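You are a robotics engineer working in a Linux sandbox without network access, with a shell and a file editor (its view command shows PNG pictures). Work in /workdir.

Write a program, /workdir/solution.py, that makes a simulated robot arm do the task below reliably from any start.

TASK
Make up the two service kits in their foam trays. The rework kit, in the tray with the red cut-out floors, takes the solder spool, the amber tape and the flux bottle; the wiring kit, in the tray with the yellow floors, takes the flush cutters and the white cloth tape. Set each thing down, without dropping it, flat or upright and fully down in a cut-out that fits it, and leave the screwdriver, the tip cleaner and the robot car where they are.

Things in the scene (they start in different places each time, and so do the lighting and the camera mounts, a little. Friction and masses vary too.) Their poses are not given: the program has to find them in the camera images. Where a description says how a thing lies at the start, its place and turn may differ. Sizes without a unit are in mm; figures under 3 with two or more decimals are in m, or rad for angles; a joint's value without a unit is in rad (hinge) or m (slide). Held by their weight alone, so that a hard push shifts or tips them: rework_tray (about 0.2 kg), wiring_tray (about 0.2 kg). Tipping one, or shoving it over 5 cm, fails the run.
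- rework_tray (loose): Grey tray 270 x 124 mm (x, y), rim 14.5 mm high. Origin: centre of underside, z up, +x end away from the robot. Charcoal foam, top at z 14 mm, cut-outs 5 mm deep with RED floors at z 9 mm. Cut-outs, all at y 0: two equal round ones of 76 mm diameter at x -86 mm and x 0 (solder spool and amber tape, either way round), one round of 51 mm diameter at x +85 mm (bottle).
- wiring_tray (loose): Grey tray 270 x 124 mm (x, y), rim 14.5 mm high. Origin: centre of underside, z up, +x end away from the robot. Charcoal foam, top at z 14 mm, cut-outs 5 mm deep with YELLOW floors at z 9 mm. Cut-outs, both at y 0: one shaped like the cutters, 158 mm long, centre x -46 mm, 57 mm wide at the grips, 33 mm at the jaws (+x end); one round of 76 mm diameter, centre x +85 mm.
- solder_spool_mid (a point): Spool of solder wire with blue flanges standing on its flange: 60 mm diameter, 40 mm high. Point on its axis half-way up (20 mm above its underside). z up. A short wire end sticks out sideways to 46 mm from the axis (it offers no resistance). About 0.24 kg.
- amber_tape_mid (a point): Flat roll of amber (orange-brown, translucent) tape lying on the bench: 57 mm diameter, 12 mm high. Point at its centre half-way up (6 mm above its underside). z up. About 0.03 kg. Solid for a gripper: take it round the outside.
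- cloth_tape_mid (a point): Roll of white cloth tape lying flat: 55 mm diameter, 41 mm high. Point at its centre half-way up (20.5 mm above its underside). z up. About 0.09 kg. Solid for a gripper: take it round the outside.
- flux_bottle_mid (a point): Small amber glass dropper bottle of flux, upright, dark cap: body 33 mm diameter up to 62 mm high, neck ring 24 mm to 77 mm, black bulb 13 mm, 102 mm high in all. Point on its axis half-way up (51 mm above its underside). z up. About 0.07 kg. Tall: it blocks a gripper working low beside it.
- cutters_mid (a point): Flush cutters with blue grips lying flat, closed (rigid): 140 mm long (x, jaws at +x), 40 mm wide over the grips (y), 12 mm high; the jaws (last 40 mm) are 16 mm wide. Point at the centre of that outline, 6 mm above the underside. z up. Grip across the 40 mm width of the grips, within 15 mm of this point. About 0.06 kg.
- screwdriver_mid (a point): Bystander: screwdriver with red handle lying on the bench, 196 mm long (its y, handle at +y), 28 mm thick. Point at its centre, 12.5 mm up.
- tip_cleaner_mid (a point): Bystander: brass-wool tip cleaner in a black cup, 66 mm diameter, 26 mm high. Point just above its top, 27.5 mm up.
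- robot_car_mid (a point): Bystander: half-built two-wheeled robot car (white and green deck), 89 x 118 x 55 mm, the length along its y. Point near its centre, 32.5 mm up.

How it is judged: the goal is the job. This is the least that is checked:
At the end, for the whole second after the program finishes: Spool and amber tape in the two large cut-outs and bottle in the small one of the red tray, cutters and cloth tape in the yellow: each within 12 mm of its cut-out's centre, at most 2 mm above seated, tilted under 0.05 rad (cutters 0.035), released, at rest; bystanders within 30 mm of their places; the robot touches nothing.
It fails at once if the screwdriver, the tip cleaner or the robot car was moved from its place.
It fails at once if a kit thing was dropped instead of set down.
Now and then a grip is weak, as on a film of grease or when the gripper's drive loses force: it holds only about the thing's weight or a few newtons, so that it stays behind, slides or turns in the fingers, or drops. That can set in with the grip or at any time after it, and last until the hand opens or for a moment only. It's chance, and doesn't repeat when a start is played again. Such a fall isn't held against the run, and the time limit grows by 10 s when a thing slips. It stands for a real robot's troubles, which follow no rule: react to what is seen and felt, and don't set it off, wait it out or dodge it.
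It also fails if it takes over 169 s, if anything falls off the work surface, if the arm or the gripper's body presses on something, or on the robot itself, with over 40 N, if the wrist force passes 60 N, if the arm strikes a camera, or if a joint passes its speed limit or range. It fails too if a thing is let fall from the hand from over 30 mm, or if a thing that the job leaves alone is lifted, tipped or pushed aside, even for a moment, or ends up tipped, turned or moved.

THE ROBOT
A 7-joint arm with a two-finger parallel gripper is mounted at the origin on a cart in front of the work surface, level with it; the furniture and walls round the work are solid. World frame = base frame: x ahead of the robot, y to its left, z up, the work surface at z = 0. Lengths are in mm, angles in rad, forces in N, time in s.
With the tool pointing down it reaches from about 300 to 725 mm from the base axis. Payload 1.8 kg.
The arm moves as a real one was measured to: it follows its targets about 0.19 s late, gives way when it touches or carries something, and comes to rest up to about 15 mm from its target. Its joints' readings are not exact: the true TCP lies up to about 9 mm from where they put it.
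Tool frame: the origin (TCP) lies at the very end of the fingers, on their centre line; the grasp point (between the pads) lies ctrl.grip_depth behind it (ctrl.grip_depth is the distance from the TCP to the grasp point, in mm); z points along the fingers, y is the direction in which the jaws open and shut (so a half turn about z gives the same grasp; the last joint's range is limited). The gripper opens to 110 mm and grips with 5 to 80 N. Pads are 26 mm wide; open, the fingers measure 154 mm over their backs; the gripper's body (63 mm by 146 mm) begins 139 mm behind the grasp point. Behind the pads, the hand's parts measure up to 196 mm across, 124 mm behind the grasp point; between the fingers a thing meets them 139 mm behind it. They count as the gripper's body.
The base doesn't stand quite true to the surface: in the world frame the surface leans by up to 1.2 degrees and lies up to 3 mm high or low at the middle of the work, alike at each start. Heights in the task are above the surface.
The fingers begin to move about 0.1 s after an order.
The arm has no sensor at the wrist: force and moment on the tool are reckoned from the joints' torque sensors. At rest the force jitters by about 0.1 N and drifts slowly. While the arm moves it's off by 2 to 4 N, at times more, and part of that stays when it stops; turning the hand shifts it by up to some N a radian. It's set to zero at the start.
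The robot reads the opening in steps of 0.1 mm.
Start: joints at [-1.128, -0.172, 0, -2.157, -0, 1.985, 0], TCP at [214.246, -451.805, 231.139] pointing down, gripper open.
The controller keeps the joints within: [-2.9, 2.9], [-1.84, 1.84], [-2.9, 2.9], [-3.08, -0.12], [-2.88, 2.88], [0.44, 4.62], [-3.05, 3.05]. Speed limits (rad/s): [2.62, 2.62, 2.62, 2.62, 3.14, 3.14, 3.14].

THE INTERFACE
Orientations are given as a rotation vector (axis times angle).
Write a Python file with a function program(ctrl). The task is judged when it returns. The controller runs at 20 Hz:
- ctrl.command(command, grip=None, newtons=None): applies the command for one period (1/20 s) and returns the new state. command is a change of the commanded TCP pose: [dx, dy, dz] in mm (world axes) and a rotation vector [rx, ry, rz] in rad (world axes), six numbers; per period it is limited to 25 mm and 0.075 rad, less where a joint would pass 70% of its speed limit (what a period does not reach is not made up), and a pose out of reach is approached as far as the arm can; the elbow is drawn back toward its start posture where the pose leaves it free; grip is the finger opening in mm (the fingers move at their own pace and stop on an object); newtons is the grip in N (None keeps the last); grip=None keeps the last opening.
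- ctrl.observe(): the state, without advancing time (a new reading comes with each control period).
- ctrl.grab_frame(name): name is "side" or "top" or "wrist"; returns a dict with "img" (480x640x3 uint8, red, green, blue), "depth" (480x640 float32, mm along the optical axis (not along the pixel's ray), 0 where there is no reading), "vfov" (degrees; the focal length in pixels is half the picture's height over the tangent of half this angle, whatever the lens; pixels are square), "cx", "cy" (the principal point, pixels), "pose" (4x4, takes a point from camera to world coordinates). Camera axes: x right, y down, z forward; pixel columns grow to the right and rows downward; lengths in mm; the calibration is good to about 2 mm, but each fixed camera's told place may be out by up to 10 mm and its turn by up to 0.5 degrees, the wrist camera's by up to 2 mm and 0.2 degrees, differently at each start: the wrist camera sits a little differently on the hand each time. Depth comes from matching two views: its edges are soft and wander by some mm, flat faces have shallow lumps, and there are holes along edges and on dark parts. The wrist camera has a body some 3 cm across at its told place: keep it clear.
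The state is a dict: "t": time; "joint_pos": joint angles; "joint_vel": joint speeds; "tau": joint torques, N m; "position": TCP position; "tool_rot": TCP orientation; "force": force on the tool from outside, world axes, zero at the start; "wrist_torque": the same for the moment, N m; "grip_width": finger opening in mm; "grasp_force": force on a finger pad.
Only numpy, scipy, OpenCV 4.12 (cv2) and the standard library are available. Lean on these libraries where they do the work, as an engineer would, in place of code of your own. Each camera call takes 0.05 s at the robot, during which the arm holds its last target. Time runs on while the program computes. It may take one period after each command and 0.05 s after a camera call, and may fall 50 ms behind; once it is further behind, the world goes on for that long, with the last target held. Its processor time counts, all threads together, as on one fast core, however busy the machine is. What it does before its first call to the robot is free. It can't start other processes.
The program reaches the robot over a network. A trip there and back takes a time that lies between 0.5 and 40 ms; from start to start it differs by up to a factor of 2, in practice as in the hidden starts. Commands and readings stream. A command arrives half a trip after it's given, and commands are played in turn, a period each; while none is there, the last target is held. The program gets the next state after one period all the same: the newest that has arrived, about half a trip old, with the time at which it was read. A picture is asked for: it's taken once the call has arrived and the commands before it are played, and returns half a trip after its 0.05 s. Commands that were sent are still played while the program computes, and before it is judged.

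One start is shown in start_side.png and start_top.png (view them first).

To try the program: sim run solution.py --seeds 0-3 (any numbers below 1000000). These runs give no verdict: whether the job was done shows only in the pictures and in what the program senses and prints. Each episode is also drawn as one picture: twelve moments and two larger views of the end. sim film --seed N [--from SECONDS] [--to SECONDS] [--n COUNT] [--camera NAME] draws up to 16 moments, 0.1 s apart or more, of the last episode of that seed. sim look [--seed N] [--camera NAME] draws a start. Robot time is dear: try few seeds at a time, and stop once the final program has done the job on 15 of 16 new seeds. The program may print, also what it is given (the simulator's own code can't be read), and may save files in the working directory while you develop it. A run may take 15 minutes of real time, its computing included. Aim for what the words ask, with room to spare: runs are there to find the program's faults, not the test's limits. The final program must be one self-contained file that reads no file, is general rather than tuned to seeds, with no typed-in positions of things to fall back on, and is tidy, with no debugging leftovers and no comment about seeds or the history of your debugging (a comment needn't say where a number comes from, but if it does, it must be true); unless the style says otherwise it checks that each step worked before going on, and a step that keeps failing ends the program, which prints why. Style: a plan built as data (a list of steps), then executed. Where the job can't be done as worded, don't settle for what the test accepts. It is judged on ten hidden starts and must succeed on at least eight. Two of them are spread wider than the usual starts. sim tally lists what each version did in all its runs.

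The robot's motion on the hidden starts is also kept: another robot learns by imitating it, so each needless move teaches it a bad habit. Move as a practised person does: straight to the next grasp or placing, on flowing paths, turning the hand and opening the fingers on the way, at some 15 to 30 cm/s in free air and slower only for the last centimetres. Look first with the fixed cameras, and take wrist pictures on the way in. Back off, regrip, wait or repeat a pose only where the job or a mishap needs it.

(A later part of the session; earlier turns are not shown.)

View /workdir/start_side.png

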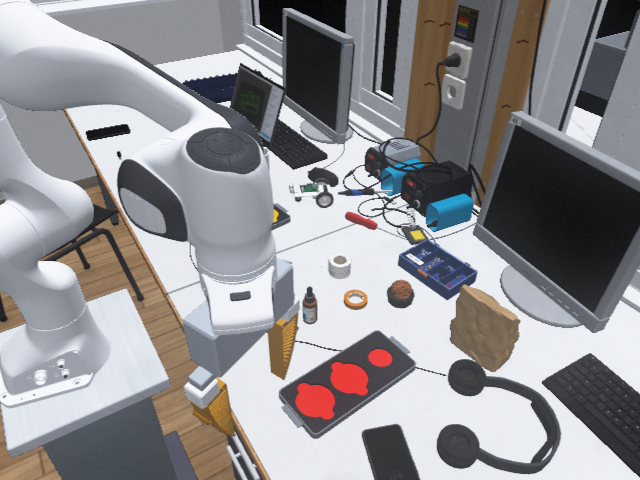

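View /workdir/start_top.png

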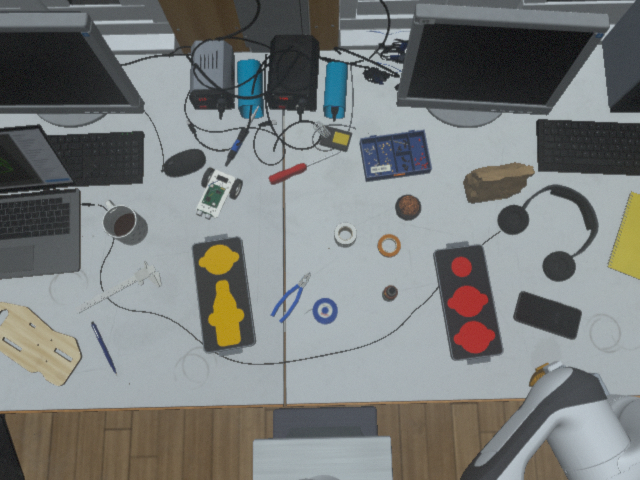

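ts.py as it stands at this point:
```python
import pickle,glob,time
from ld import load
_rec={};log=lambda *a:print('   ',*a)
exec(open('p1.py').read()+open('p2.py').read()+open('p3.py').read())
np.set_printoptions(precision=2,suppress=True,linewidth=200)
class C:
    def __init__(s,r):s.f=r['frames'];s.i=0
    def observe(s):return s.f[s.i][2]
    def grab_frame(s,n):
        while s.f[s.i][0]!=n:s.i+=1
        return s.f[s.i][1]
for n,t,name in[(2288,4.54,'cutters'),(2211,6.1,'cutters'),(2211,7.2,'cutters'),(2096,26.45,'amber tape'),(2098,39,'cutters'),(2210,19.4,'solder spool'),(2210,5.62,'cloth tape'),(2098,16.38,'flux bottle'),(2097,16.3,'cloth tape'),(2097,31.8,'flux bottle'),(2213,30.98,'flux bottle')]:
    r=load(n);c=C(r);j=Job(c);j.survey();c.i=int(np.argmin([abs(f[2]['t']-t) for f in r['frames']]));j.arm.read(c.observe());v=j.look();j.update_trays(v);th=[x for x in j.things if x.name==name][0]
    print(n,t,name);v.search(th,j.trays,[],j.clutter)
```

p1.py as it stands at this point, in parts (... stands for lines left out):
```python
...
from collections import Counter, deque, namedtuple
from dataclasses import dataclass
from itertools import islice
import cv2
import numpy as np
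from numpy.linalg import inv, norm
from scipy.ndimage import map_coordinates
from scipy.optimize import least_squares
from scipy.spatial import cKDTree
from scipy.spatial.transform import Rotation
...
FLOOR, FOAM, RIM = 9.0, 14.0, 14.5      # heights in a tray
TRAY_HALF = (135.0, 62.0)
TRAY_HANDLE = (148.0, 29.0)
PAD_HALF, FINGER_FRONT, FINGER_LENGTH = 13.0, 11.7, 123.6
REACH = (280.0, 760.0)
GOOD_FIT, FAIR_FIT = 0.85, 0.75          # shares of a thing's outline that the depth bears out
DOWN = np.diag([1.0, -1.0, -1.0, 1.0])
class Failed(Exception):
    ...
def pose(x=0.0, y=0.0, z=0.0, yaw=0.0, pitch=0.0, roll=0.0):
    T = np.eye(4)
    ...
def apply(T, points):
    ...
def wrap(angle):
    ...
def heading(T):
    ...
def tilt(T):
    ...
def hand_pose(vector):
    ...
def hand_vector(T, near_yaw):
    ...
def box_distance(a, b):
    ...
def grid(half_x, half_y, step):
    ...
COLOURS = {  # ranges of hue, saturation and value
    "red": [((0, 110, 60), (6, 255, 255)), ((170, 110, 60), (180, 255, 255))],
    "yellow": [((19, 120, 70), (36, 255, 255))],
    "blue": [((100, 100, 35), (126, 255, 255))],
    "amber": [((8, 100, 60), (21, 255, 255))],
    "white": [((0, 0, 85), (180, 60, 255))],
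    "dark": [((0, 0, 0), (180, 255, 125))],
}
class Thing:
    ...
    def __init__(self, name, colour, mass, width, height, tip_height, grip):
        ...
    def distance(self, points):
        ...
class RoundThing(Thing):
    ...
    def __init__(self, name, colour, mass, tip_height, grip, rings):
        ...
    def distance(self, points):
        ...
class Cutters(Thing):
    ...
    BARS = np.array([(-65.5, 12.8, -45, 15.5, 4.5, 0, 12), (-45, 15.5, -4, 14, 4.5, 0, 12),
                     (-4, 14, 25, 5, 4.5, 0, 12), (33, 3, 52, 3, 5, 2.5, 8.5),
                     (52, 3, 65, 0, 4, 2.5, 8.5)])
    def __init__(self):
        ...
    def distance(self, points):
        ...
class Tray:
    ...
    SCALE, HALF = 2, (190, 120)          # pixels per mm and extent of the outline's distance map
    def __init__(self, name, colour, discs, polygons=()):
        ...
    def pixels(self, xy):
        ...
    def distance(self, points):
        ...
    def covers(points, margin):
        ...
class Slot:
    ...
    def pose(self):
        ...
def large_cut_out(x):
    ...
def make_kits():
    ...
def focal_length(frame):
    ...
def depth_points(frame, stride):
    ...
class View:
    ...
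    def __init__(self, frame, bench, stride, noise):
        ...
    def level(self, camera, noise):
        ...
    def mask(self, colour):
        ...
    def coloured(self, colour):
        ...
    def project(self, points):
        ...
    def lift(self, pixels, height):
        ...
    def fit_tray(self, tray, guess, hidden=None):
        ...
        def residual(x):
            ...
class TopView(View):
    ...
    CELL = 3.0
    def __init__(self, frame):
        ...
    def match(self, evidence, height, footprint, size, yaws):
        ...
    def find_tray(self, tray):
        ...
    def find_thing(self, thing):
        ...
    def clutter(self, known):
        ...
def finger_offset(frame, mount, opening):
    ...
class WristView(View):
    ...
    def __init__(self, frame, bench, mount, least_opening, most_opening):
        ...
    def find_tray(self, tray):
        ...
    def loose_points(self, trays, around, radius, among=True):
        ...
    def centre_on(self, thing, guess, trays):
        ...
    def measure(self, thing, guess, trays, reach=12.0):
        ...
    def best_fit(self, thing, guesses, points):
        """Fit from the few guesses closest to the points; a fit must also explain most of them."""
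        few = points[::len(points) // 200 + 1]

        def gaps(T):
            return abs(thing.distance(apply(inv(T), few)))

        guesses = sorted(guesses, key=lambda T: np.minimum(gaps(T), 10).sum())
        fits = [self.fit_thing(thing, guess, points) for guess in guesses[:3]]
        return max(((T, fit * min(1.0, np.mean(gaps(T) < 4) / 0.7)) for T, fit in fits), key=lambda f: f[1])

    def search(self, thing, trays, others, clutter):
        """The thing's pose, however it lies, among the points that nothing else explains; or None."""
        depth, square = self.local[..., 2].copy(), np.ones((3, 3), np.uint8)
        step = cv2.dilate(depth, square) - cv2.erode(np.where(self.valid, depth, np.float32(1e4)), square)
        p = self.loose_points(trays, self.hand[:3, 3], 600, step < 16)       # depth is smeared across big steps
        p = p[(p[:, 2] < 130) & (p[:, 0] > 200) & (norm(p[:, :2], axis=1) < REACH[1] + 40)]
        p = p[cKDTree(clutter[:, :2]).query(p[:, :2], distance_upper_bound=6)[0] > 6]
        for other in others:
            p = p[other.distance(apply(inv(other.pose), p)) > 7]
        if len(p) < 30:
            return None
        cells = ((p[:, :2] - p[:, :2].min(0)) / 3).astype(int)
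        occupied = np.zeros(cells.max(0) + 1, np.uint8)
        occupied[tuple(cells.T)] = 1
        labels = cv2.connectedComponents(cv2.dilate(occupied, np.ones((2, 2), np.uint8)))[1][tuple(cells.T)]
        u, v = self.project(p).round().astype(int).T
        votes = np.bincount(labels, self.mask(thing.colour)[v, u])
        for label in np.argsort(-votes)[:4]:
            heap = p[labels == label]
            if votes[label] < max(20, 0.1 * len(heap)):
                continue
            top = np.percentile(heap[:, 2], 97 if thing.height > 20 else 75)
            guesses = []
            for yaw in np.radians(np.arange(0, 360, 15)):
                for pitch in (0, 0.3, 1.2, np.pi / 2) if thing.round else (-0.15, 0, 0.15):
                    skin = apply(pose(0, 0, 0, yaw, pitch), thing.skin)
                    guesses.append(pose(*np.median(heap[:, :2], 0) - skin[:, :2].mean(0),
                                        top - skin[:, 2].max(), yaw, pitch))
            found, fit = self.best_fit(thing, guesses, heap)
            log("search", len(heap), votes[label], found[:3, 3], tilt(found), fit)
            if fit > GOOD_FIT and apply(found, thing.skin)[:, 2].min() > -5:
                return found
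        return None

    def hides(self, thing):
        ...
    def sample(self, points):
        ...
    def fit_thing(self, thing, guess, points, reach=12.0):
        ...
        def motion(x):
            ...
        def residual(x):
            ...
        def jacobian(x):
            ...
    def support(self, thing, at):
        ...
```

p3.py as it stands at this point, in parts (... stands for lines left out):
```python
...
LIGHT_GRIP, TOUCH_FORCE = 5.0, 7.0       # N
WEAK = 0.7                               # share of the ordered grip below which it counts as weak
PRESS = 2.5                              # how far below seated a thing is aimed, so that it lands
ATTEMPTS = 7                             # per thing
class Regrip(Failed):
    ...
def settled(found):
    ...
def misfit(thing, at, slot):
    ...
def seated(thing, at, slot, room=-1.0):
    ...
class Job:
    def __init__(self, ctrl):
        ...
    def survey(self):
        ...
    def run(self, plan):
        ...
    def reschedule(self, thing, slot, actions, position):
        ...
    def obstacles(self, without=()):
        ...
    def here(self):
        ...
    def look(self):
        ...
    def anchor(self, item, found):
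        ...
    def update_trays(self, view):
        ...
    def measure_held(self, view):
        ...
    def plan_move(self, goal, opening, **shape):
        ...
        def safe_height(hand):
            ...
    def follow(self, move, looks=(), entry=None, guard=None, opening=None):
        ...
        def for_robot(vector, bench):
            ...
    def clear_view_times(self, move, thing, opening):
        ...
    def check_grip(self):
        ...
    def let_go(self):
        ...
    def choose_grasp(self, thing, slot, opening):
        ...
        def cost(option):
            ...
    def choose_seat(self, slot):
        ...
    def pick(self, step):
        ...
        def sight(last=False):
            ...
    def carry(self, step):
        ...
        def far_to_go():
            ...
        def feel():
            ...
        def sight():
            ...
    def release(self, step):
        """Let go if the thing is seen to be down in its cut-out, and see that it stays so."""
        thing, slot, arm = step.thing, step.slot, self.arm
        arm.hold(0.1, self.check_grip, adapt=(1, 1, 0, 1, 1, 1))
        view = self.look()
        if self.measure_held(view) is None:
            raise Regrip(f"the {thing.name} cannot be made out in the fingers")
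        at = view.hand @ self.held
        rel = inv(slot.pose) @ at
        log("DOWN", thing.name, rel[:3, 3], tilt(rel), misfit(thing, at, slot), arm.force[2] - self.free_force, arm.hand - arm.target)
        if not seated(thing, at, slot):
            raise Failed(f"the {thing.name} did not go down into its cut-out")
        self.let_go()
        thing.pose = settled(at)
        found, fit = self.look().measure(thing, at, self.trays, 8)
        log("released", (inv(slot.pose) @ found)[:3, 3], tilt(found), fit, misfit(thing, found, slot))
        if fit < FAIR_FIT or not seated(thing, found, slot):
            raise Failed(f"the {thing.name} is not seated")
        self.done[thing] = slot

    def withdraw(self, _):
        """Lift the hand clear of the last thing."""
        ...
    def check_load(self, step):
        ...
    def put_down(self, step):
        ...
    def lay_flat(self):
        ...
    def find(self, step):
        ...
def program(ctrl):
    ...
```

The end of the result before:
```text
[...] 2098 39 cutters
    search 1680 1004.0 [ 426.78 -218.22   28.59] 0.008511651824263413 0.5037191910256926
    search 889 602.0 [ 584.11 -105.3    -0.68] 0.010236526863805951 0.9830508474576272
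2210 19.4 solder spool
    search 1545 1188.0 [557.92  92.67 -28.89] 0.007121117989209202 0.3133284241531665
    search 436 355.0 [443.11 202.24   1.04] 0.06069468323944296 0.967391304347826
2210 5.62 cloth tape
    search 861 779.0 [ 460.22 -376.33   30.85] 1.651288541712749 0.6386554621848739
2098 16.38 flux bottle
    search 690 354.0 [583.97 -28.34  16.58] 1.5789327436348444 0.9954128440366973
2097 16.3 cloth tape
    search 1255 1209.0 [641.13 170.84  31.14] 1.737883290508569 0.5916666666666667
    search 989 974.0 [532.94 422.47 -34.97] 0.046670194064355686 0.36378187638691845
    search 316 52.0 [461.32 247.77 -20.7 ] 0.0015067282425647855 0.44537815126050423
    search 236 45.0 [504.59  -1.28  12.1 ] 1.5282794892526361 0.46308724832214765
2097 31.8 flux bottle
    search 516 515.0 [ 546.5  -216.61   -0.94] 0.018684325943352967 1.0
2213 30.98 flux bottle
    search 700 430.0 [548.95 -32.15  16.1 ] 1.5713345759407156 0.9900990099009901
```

```bash
cd /workdir; python3 - <<'E'
s=open('ts.py').read()
s=s[:s.index("for n,t,name")]+'''
r=load(2097);c=C(r);j=Job(c);j.survey();c.i=int(np.argmin([abs(f[2]['t']-16.3) for f in r['frames']]));j.arm.read(c.observe());v=j.look();j.update_trays(v);th=j.things[2]
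v.search(th,j.trays,[],j.clutter[:0])
o=v.best_fit
def bf(thing,g,p):
    few=p[::len(p)//200+1];sc=[np.minimum(abs(thing.distance(apply(inv(T),few))),10).mean() for T in g]
    for i in np.argsort(sc)[:10]:
        T,f=v.fit_thing(thing,g[i],p);print(round(sc[i],2),round(heading(g[i]),2),round(tilt(g[i]),2),'->',T[:3,3],T[:3,2],round(f,2))
    raise SystemExit
cv2.imwrite('v.png',r['frames'][c.i][1]['img'][...,::-1])
v.best_fit=bf;v.search(th,j.trays,[],j.clutter)
'''
open('ts2.py','w').write(s)
E
python3 ts2.py
```

View /workdir/v.png

```text
    search 4856 2901.0 [701.8  218.97  26.72] 0.5987228994066369 0.17019115338443072
    search 989 974.0 [532.94 422.47 -34.97] 0.046670194064355686 0.36378187638691845
    search 1889 651.0 [659.26 417.24  61.74] 1.5774732454555171 0.373747607790161
    search 316 52.0 [461.32 247.77 -20.7 ] 0.0015067282425647855 0.44537815126050423
3.3 -2.25 1.57 -> [679.53 181.4   22.98] [-0.94 -0.25  0.22] 0.59
3.3 0.79 1.57 -> [641.13 170.84  31.14] [ 0.96  0.22 -0.17] 0.59
3.32 -2.85 1.57 -> [680.68 182.23  24.1 ] [-0.97 -0.19  0.15] 0.56
3.32 0.17 1.57 -> [640.88 174.73  29.44] [ 0.98  0.18 -0.11] 0.55
3.41 1.57 1.57 -> [666.15 155.41  27.15] [-0.27  0.96 -0.01] 0.99
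3.41 -1.57 1.57 -> [655.08 194.81  26.83] [ 0.27 -0.96  0.01] 0.99
3.43 1.25 1.57 -> [666.16 155.37  27.15] [-0.27  0.96 -0.01] 0.99
3.43 -2.03 1.57 -> [655.37 193.86  27.05] [ 0.27 -0.96 -0.  ] 0.98
3.44 3.14 1.57 -> [681.9  179.7   25.97] [-0.99 -0.12  0.07] 0.61
3.44 0.0 1.57 -> [641.03 174.58  29.06] [ 0.99  0.12 -0.08] 0.61
```

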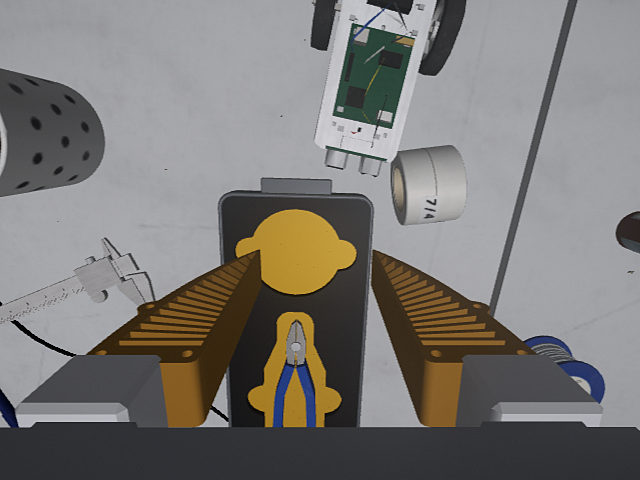

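```bash
cd /workdir; python3 - <<'E'
def rep(a,b):
    global s
    assert a in s,a
    s=s.replace(a,b)
s=open('p1.py').read()
a=s.index("        guesses = sorted(guesses, key=lambda T: np.minimum");b=s.index("    def search(")
s=s[:a]+'''        best = (guesses[0], 0.0)
        for guess in sorted(guesses, key=lambda T: np.minimum(gaps(T), 10).sum())[:10]:
            found, fit = self.fit_thing(thing, guess, points)
            best = max(best, (found, fit * min(1.0, np.mean(gaps(found) < 4) / 0.7)), key=lambda f: f[1])
            if best[1] > 0.93:
                break
        return best

'''+s[b:]
rep("Fit from the few guesses closest to the points;","Fit from the guesses closest to the points;")
rep("np.radians(np.arange(0, 360, 15)):\n                for pitch","np.radians(np.arange(0, 360, 20)):\n                for pitch")
rep("for pitch in (0, 0.3, 1.2, np.pi / 2) if thing.round else (-0.15, 0, 0.15):","for pitch in (0.1, 0.35, 1.2, np.pi / 2) if thing.round else (-0.15, 0, 0.15):")
open('p1.py','w').write(s)
s=open('p3.py').read()
rep('''        self.done[thing] = slot

    def withdraw''','''        self.done[thing] = slot
        print(f"{arm.time:.1f} s: {thing.name} seated, {norm((found - slot.pose)[:2, 3]):.1f} mm off centre.")

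    def withdraw''')
open('p3.py','w').write(s)
E
cat > mk.sh <<'E'
cat p1.py p2.py p3.py harness.py > dev.py
cat p1.py p2.py p3.py | grep -vE '^\s*(log\(|_rec\.|if waiting and pace == 1: log|self\.free_force|rel = inv)' > solution.py
E
sh mk.sh; python3 ts.py | grep -c -E ' (0\.9[0-9]*|1\.0)$'; cat solution.py | sed -n '1,480p'
```

```bash
cd /workdir; sed -n '481,860p' solution.py
```

```bash
cd /workdir; sed -n '861,1400p' solution.py; awk 'length>120' solution.py | wc -l
```

```text
10
"""Make up the rework kit and the wiring kit in their foam trays.

The top camera gives a map of the bench, from which a list of steps is planned.  Each step is
one flowing move, corrected on the way by wrist pictures and checked before the next begins.
Lengths are in mm.  The "bench frame" has z = 0 on the work surface; a pose is a 4x4 matrix, and
a hand pose is also written as a vector [x, y, z, yaw, pitch, roll], upright when pointing down.
"""
from collections import Counter, deque, namedtuple
from dataclasses import dataclass
from itertools import islice

import cv2
import numpy as np
from numpy.linalg import inv, norm
from scipy.ndimage import map_coordinates
from scipy.optimize import least_squares
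from scipy.spatial import cKDTree
from scipy.spatial.transform import Rotation

cv2.setNumThreads(1)

FLOOR, FOAM, RIM = 9.0, 14.0, 14.5      # heights in a tray
TRAY_HALF = (135.0, 62.0)
TRAY_HANDLE = (148.0, 29.0)
PAD_HALF, FINGER_FRONT, FINGER_LENGTH = 13.0, 11.7, 123.6
REACH = (280.0, 760.0)

GOOD_FIT, FAIR_FIT = 0.85, 0.75          # shares of a thing's outline that the depth bears out

DOWN = np.diag([1.0, -1.0, -1.0, 1.0])


class Failed(Exception):
    """A step did not work; the message says why."""


# ---------------------------------------------------------------- geometry

def pose(x=0.0, y=0.0, z=0.0, yaw=0.0, pitch=0.0, roll=0.0):
    T = np.eye(4)
    T[:3, :3] = Rotation.from_euler("ZYX", [yaw, pitch, roll]).as_matrix()
    T[:3, 3] = x, y, z
    return T


def apply(T, points):
    return points @ T[:3, :3].T.astype(points.dtype) + T[:3, 3].astype(points.dtype)


def wrap(angle):
    return (angle + np.pi) % (2 * np.pi) - np.pi


def heading(T):
    return np.arctan2(T[1, 0], T[0, 0])


def tilt(T):
    return np.arccos(np.clip(T[2, 2], -1.0, 1.0))


def hand_pose(vector):
    return pose(*vector) @ DOWN


def hand_vector(T, near_yaw):
    angles = Rotation.from_matrix((T @ DOWN)[:3, :3]).as_euler("ZYX")
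    angles[0] = near_yaw + wrap(angles[0] - near_yaw)
    return np.r_[T[:3, 3], angles]


def box_distance(a, b):
    """Signed distance to a box, given the signed distances to its two pairs of faces."""
    return np.hypot(np.maximum(a, 0), np.maximum(b, 0)) + np.minimum(np.maximum(a, b), 0)


def grid(half_x, half_y, step):
    """Points (x, y, 0) about the origin, as an array indexed by x and then y."""
    nx, ny = int(half_x / step), int(half_y / step)
    x, y = np.mgrid[-nx:nx + 1, -ny:ny + 1] * float(step)
    return np.stack([x, y, 0 * x], -1)


# ---------------------------------------------------------------- the things and the trays

COLOURS = {  # ranges of hue, saturation and value
    "red": [((0, 110, 60), (6, 255, 255)), ((170, 110, 60), (180, 255, 255))],
    "yellow": [((19, 120, 70), (36, 255, 255))],
    "blue": [((100, 100, 35), (126, 255, 255))],
    "amber": [((8, 100, 60), (21, 255, 255))],
    "white": [((0, 0, 85), (180, 60, 255))],
    "dark": [((0, 0, 0), (180, 255, 125))],
}


class Thing:
    """A kit thing.  Its own frame has the origin in the middle of its underside, z up."""

    def __init__(self, name, colour, mass, width, height, tip_height, grip):
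        self.name, self.colour, self.mass, self.width, self.height = name, colour, mass, width, height
        self.tip_height = tip_height     # of the fingertips above its underside when gripped
        self.grip = grip                 # N
        self.pose = None                 # in the bench frame
        self.disturbed = False           # moved since the top picture, so it may lie any way
        cells = grid(72, 32, 4).reshape(-1, 3)
        cells = np.vstack([cells + (0, 0, z) for z in np.linspace(0, height, int(height / 6) + 1)])
        self.skin = cells[abs(self.distance(cells) + 1.5) < 3]
        self.span = norm(self.skin, axis=1).max()

    def distance(self, points):
        """Signed distance from its surface to points given in its own frame."""
        raise NotImplementedError


class RoundThing(Thing):
    """A stack of rings (inner radius, outer radius, bottom, top)."""
    round, grip_x = True, 0.0

    def __init__(self, name, colour, mass, tip_height, grip, rings):
        self.rings = np.array(rings, float)
        self.radius = self.rings[:, 1].max()
        super().__init__(name, colour, mass, 2 * self.radius, self.rings[:, 3].max(), tip_height, grip)

    def distance(self, points):
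        r, z = np.hypot(points[..., :1], points[..., 1:2]), points[..., 2:]
        inner, outer, bottom, top = self.rings.T
        radial = np.maximum(r - outer, np.where(inner > 0, inner - r, -np.inf))
        return box_distance(radial, np.maximum(bottom - z, z - top)).min(-1)


class Cutters(Thing):
    """Bars (x0, y0, x1, y1, half width, bottom, top), mirrored in y."""
    round, radius = False, 70.0
    grip_x = -11.0                       # where the cut-out has room for the fingers
    BARS = np.array([(-65.5, 12.8, -45, 15.5, 4.5, 0, 12), (-45, 15.5, -4, 14, 4.5, 0, 12),
                     (-4, 14, 25, 5, 4.5, 0, 12), (33, 3, 52, 3, 5, 2.5, 8.5),
                     (52, 3, 65, 0, 4, 2.5, 8.5)])

    def __init__(self):
        super().__init__("cutters", "blue", 0.06, 40.0, 12.0, 3, 20)

    def distance(self, points):
        x0, y0, x1, y1, half, bottom, top = self.BARS.T
        x, y, z = points[..., :1] - x0, abs(points[..., 1:2]) - y0, points[..., 2:]
        dx, dy = x1 - x0, y1 - y0
        along = np.clip((x * dx + y * dy) / (dx * dx + dy * dy), 0, 1)
        lateral = np.hypot(x - along * dx, y - along * dy) - half
        return box_distance(lateral, np.maximum(bottom - z, z - top)).min(-1)


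class Tray:
    """A foam tray, known by the outline of its cut-out floors: discs (x, y, radius), polygons."""
    SCALE, HALF = 2, (190, 120)          # pixels per mm and extent of the outline's distance map

    def __init__(self, name, colour, discs, polygons=()):
        self.name, self.colour, self.pose = name, colour, None
        floors = np.zeros([2 * self.SCALE * h + 1 for h in self.HALF], np.uint8)
        for x, y, radius in discs:
            cv2.circle(floors, self.pixels([x, y])[::-1].round().astype(int).tolist(),
                       round(radius * self.SCALE), 1, -1)
        for corners in polygons:
            cv2.fillPoly(floors, [self.pixels(corners)[:, ::-1].round().astype(np.int32)], 1)
        outside, inside = (cv2.distanceTransform(m, cv2.DIST_L2, 0) for m in (1 - floors, floors))
        self.field = cv2.GaussianBlur(outside - inside, (5, 5), 0) / self.SCALE
        cells = grid(TRAY_HANDLE[0], TRAY_HALF[1], 6.1).reshape(-1, 3)
        self.skin = cells[self.covers(cells, 0)] + (0, 0, RIM)

    def pixels(self, xy):
        return (np.asarray(xy) + self.HALF) * self.SCALE

    def distance(self, points):
        """Signed distance from the floors' outline to points given in the tray's frame."""
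        return map_coordinates(self.field, np.moveaxis(self.pixels(points[..., :2]), -1, 0),
                               order=1, mode="nearest", output=float)

    @staticmethod
    def covers(points, margin):
        x, y = abs(points[..., 0]) - margin, abs(points[..., 1]) - margin
        return ((x < TRAY_HALF[0]) & (y < TRAY_HALF[1])) | ((x < TRAY_HANDLE[0]) & (y < TRAY_HANDLE[1]))


@dataclass
class Slot:
    tray: Tray
    x: float

    @property
    def pose(self):
        return self.tray.pose @ pose(self.x, 0, FLOOR)


def large_cut_out(x):
    return [(x, 0, 38), (x, 36.5, 14), (x, -36.5, 14)]


def make_kits():
    """The things, the trays, and the ways of giving each thing a cut-out."""
    spool = RoundThing("solder spool", "blue", 0.24, 9, 40, [(0, 30, 0, 3), (0, 26, 0, 40), (0, 30, 37, 40)])
    amber = RoundThing("amber tape", "amber", 0.03, 3.5, 25, [(18, 28.5, 0, 12)])
    cloth = RoundThing("cloth tape", "white", 0.09, 9, 40, [(15.5, 27.5, 0, 41)])
    bottle = RoundThing("flux bottle", "dark", 0.07, 14, 35, [(0, 16.5, 0, 61), (0, 11.5, 0, 77), (0, 6.5, 0, 101)])
    cutters = Cutters()
    side = [(-125, 18), (-122, 25), (-115, 28.5), (-25, 28.5), (2, 16.5), (22, 16.5), (30, 13), (33, 6)]
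    rework = Tray("rework tray", "red", large_cut_out(-86) + large_cut_out(0) + [(85, 0, 25.5)])
    wiring = Tray("wiring tray", "yellow", large_cut_out(85) + [(-57.5, 28, 16), (-57.5, -28, 16)],
                  [side + [(x, -y) for x, y in side[::-1]]])
    layouts = [{spool: Slot(rework, a), amber: Slot(rework, b), bottle: Slot(rework, 85),
                cutters: Slot(wiring, -46), cloth: Slot(wiring, 85)} for a, b in ((-86, 0), (0, -86))]
    return [spool, amber, cloth, bottle, cutters], [rework, wiring], layouts


# ---------------------------------------------------------------- pictures

def focal_length(frame):
    return len(frame["depth"]) / 2 / np.tan(np.radians(frame["vfov"]) / 2)


def depth_points(frame, stride):
    """Every stride-th pixel as a point in the camera's frame."""
    depth = frame["depth"][::stride, ::stride]
    v, u = np.indices(depth.shape, np.float32) * stride
    scale = depth / focal_length(frame)
    return np.stack([(u - frame["cx"]) * scale, (v - frame["cy"]) * scale, depth], -1).astype(np.float32)


class View:
    """A camera frame, with its depth turned into points in the bench frame.

    `bench` takes the bench frame to the robot's.  It is levelled afresh on the surface in the
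    picture, since the told camera poses are out by amounts that change with the arm's posture.
    """

    def __init__(self, frame, bench, stride, noise):
        self.hsv = cv2.cvtColor(frame["img"], cv2.COLOR_RGB2HSV)
        self.focal, self.centre = focal_length(frame), np.array([frame["cx"], frame["cy"]])
        self.stride = stride
        self.valid = frame["depth"][::stride, ::stride] > 0
        self.local = depth_points(frame, stride)
        self.bench = bench @ self.level(inv(bench) @ frame["pose"], noise)
        self.camera = inv(self.bench) @ frame["pose"]
        self.points = apply(self.camera, self.local)

    def level(self, camera, noise):
        """The pose of the pale work surface in the frame in which `camera` is given."""
        skip = 6 // self.stride
        usable = (self.valid & self.coloured("white"))[::skip, ::skip]
        p = apply(camera, self.local[::skip, ::skip][usable].astype(float))
        p = p[(abs(p[:, 2]) < 45) & (p[:, 0] > REACH[0]) & (norm(p[:, :2], axis=1) < REACH[1] + 100)]
        if len(p) < 100:
            return np.eye(4)
        x, y = camera[:2, 3]
        A = np.c_[p[:, :2] - (x, y), np.ones(len(p))]
        plane = np.array([0, 0, np.median(p[:, 2])])
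        for band in (20, 10, 5 * noise, 3 * noise, 2.5 * noise):
            near = abs(p[:, 2] - A @ plane) < band
            plane = np.linalg.lstsq(A[near], p[near, 2], rcond=None)[0]
        return pose(x, y, plane[2], 0, -np.arctan(plane[0]), np.arctan(plane[1])) @ pose(-x, -y)

    def mask(self, colour):
        return np.any([cv2.inRange(self.hsv, *limits) for limits in COLOURS[colour]], axis=0)

    def coloured(self, colour):
        """Which of the depth points have this colour."""
        return self.mask(colour)[::self.stride, ::self.stride]

    def project(self, points):
        local = apply(inv(self.camera), points)
        return local[..., :2] / local[..., 2:] * self.focal + self.centre

    def lift(self, pixels, height):
        """Where the pixels' rays meet the level plane at this height."""
        rays = np.c_[(pixels - self.centre) / self.focal, np.ones(len(pixels))] @ self.camera[:3, :3].T
        return self.camera[:3, 3] + rays * (height - self.camera[2, 3]) / rays[:, 2:]

    def fit_tray(self, tray, guess, hidden=None):
        """The tray's pose from the edges of its coloured floors, or None if too little is seen."""
        floors = self.mask(tray.colour).astype(np.uint8)
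        edge = cv2.morphologyEx(floors, cv2.MORPH_GRADIENT, np.ones((3, 3), np.uint8)) > 0
        v, u = np.nonzero(edge)
        keep = slice(None) if hidden is None else ~hidden[v // self.stride, u // self.stride]
        p = apply(inv(guess), self.lift(np.c_[u, v][keep], (FLOOR + FOAM) / 2))
        p = p[Tray.covers(p, 15)]
        p = p[::len(p) // 500 + 1]
        if len(p) < 80:
            return None
        x = np.zeros(3)

        def residual(x):
            c, s = np.cos(x[2] / 100), np.sin(x[2] / 100)
            return tray.distance((p[:, :2] - x[:2]) @ np.array([[c, -s], [s, c]]))

        for scale in (10.0, 1.5):
            x = least_squares(residual, x + 0.01, loss="cauchy", f_scale=scale, diff_step=1e-3,
                              xtol=1e-3, ftol=1e-4, max_nfev=15).x
        if np.mean(abs(residual(x)) < 3) < 0.65:
            return None
        return guess @ pose(x[0], x[1], 0, x[2] / 100)


class TopView(View):
    """The overhead picture, searched by matching each thing's footprint to a map of its colour."""
    CELL = 3.0

    def __init__(self, frame):
        super().__init__(frame, np.eye(4), 1, 3.0)
        self.cells = grid(330, 720, self.CELL) + (530, 0, 0)
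        holes = (~self.valid).astype(np.uint8)
        height = np.clip(self.points[..., 2] + 20, 0, 255).astype(np.uint8)
        height = np.where(holes, cv2.dilate(height * (1 - holes), np.ones((5, 5), np.uint8)), height)
        self.height = cv2.medianBlur(height, 3).astype(np.float32) - 20
        radius = norm(self.cells[..., :2], axis=-1)
        self.allowed = (radius > REACH[0]) & (radius < REACH[1]) & (self.cells[..., 0] > 220)

    def match(self, evidence, height, footprint, size, yaws):
        """The best pose for a footprint (a test on points in its own frame) and its score, to 1."""
        pixels = self.project(self.cells + (0, 0, height)).astype(np.float32)
        seen = cv2.remap(evidence.astype(np.float32), pixels, None, cv2.INTER_LINEAR)
        patch = grid(size, size, self.CELL)
        x, y, w, h = cv2.boundingRect(((seen > 0.5) & self.allowed).astype(np.uint8))
        area = np.s_[max(y - 10, 0):y + h + 10, max(x - 10, 0):x + w + 10]
        seen, cells, allowed = seen[area], self.cells[area], self.allowed[area]
        best = (-np.inf, None)
        for yaw in yaws:
            shape = footprint(apply(pose(yaw=-yaw), patch)).astype(np.float32)
            halo = cv2.dilate(shape, np.ones((9, 9), np.uint8)) - shape
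            score = cv2.filter2D(seen, -1, (shape - 0.7 * halo) / shape.sum(),
                                 borderType=cv2.BORDER_CONSTANT) * allowed
            cell = np.unravel_index(score.argmax(), score.shape)
            if score[cell] > best[0]:
                best = (score[cell], pose(*cells[cell], yaw))
        return best

    def find_tray(self, tray):
        score, guess = self.match(self.mask(tray.colour), FLOOR, lambda p: tray.distance(p) < 0,
                                  140, np.radians(np.arange(-60, 61, 10)))
        found = self.fit_tray(tray, guess) if score > 0.4 else None
        if found is None:
            raise Failed(f"the {tray.name} is not to be seen")
        self.allowed &= ~Tray.covers(apply(inv(found), self.cells), 5)
        return found

    def find_thing(self, thing):
        level = min(thing.height, 58.0)          # the bottle is found by its shoulder
        low, high = (-20, 22) if level < 20 else (0.45 * level, thing.height + 15)
        evidence = self.mask(thing.colour) & (self.height > low) & (self.height < high)
        if level > 20:                           # must stand alone, unlike a part of a larger thing
            evidence = np.maximum(evidence, 0.45 * (self.height > low))
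        score, found = self.match(evidence, level, lambda p: thing.distance(p + (0, 0, level - 2)) < 1,
                                  thing.radius + 15, [0] if thing.round else np.radians(np.arange(0, 360, 10)))
        if score < 0.2:
            raise Failed(f"the {thing.name} is not to be seen")
        return found

    def clutter(self, known):
        """Points on whatever stands on the bench besides the known things, the trays and the arm."""
        solid = cv2.erode(self.height, np.ones((2, 2), np.uint8))
        height = np.where(self.mask("dark"), cv2.dilate(solid, np.ones((13, 13), np.uint8)), solid)[::2, ::2]
        v, u = np.nonzero((height > 12) & (height < 200))       # dark parts drop out of the depth
        p = self.lift(2.0 * np.c_[u, v], height[v, u, None].astype(float))
        score, handle = self.match(self.mask("red"), 20, lambda q: (abs(q[..., :2]) < (48, 10)).all(-1),
                                   60, np.radians(np.arange(0, 180, 6)))
        if score > 0.4:                                         # so does the screwdriver's thin shaft
            p = np.vstack([p, apply(handle, grid(150, 6, 6).reshape(-1, 3) + (0, 0, 20))])
        p = p[(p[:, 0] > REACH[0] + 20) & (norm(p[:, :2], axis=1) < REACH[1] + 160)]
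        for item in known:
            q = apply(inv(item.pose), p)
            if isinstance(item, Tray):
                p = p[~Tray.covers(q, 12)]
            else:
                p = p[item.distance(q * (1, 1, 0) + (0, 0, 5)) > 18]
        return p


def finger_offset(frame, mount, opening):
    """How far the open fingers appear from where they are, which is the error in the camera's told place."""
    x, y, z = apply(mount, depth_points(frame, 2)[frame["depth"][::2, ::2] > 0]).T
    inner = (abs(x) < 7) & (z > -110) & (z < -30) & (abs(abs(y) - opening / 2) < 6)
    dy = (np.median(y[inner & (y > 0)]) + np.median(y[inner & (y < 0)])) / 2
    into = abs(y - dy) - opening / 2
    front = (into > 8) & (into < 25) & (z > -112) & (z < -60) & (x > 3) & (x < 22)
    root = (abs(x) < 7) & (into > 3) & (into < 9) & (z < -112) & (z > -135)
    offset = np.array([np.median(x[front]) - FINGER_FRONT, dy, np.median(z[root]) + FINGER_LENGTH])
    return np.clip(np.nan_to_num(offset), -3, 3)


class WristView(View):
    """A picture from the hand, in which a thing is measured by fitting its shape to the depth."""

    def __init__(self, frame, bench, mount, least_opening, most_opening):
        super().__init__(frame, bench, 2, 0.9)
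        self.hand = self.camera @ inv(mount)
        x, y, z = np.moveaxis(apply(mount, self.local), -1, 0)
        fingers = (abs(x) < PAD_HALF + 3) & (abs(y) > least_opening / 2 - 1.5) & (z < 3)
        fingers &= abs(y) < most_opening / 2 + 8 - 0.6 * z
        own = (self.valid & (fingers | (z < -115))).astype(np.uint8)
        own = cv2.morphologyEx(own, cv2.MORPH_OPEN, np.ones((2, 2), np.uint8))
        self.own = cv2.dilate(own, np.ones((3, 3), np.uint8)) > 0
        self.raised = self.valid & ~self.own & (self.points[..., 2] > 3.5)

    def find_tray(self, tray):
        hidden = (self.own | (self.valid & (self.points[..., 2] > FOAM + 4))).astype(np.uint8)
        hidden = cv2.morphologyEx(hidden, cv2.MORPH_OPEN, np.ones((2, 2), np.uint8))
        return self.fit_tray(tray, tray.pose, cv2.dilate(hidden, np.ones((7, 7), np.uint8)) > 0)

    def loose_points(self, trays, around, radius, among=True):
        """Points near `around` that are on neither the bench, a tray nor the hand."""
        p = self.points[self.raised & among]
        p = p[norm(p[:, :2] - around[:2].astype(np.float32), axis=1) < radius].astype(float)
        for tray in trays:
            p = p[(p[:, 2] > RIM + 2.5) | ~Tray.covers(apply(inv(tray.pose), p), 7)]
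        return p

    def centre_on(self, thing, guess, trays):
        """Slide the guess over the bench to where the thing's top is seen."""
        top = thing.skin[thing.skin[:, 2] > thing.height - 3]
        middle = apply(guess, top.mean(0))
        p = self.loose_points(trays, middle, thing.radius + 50, self.coloured(thing.colour))
        p = p[abs(p[:, 2] - middle[2]) < 3 + 0.12 * thing.height]
        centre = middle[:2]
        for reach in (30, 15, 8):
            near = norm(p[:, :2] - centre, axis=1) < thing.radius + reach
            if near.sum() < 8:
                return guess
            centre = p[near, :2].mean(0)
        return pose(*(centre - middle[:2])) @ guess

    def measure(self, thing, guess, trays, reach=12.0):
        return self.fit_thing(thing, guess, self.loose_points(trays, guess[:3, 3], thing.span + reach), reach)

    def best_fit(self, thing, guesses, points):
        """Fit from the guesses closest to the points; a fit must also explain most of them."""
        few = points[::len(points) // 200 + 1]

        def gaps(T):
            return abs(thing.distance(apply(inv(T), few)))

        best = (guesses[0], 0.0)
        for guess in sorted(guesses, key=lambda T: np.minimum(gaps(T), 10).sum())[:10]:
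            found, fit = self.fit_thing(thing, guess, points)
            best = max(best, (found, fit * min(1.0, np.mean(gaps(found) < 4) / 0.7)), key=lambda f: f[1])
            if best[1] > 0.93:
                break
        return best

    def search(self, thing, trays, others, clutter):
        """The thing's pose, however it lies, among the points that nothing else explains; or None."""
        depth, square = self.local[..., 2].copy(), np.ones((3, 3), np.uint8)
        step = cv2.dilate(depth, square) - cv2.erode(np.where(self.valid, depth, np.float32(1e4)), square)
        p = self.loose_points(trays, self.hand[:3, 3], 600, step < 16)       # depth is smeared across big steps
        p = p[(p[:, 2] < 130) & (p[:, 0] > 200) & (norm(p[:, :2], axis=1) < REACH[1] + 40)]
        p = p[cKDTree(clutter[:, :2]).query(p[:, :2], distance_upper_bound=6)[0] > 6]
        for other in others:
            p = p[other.distance(apply(inv(other.pose), p)) > 7]
        if len(p) < 30:
            return None
        cells = ((p[:, :2] - p[:, :2].min(0)) / 3).astype(int)
        occupied = np.zeros(cells.max(0) + 1, np.uint8)
        occupied[tuple(cells.T)] = 1
        labels = cv2.connectedComponents(cv2.dilate(occupied, np.ones((2, 2), np.uint8)))[1][tuple(cells.T)]
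        u, v = self.project(p).round().astype(int).T
        votes = np.bincount(labels, self.mask(thing.colour)[v, u])
        for label in np.argsort(-votes)[:4]:
            heap = p[labels == label]
            if votes[label] < max(20, 0.1 * len(heap)):
                continue
            top = np.percentile(heap[:, 2], 97 if thing.height > 20 else 75)
            guesses = []
            for yaw in np.radians(np.arange(0, 360, 20)):
                for pitch in (0.1, 0.35, 1.2, np.pi / 2) if thing.round else (-0.15, 0, 0.15):
                    skin = apply(pose(0, 0, 0, yaw, pitch), thing.skin)
                    guesses.append(pose(*np.median(heap[:, :2], 0) - skin[:, :2].mean(0),
                                        top - skin[:, 2].max(), yaw, pitch))
            found, fit = self.best_fit(thing, guesses, heap)
            if fit > GOOD_FIT and apply(found, thing.skin)[:, 2].min() > -5:
                return found
        return None

    def hides(self, thing):
        """Whether much of the thing's place is behind the hand or out of the picture."""
        return len(self.sample(apply(thing.pose, thing.skin))) < 0.7 * len(thing.skin)
```

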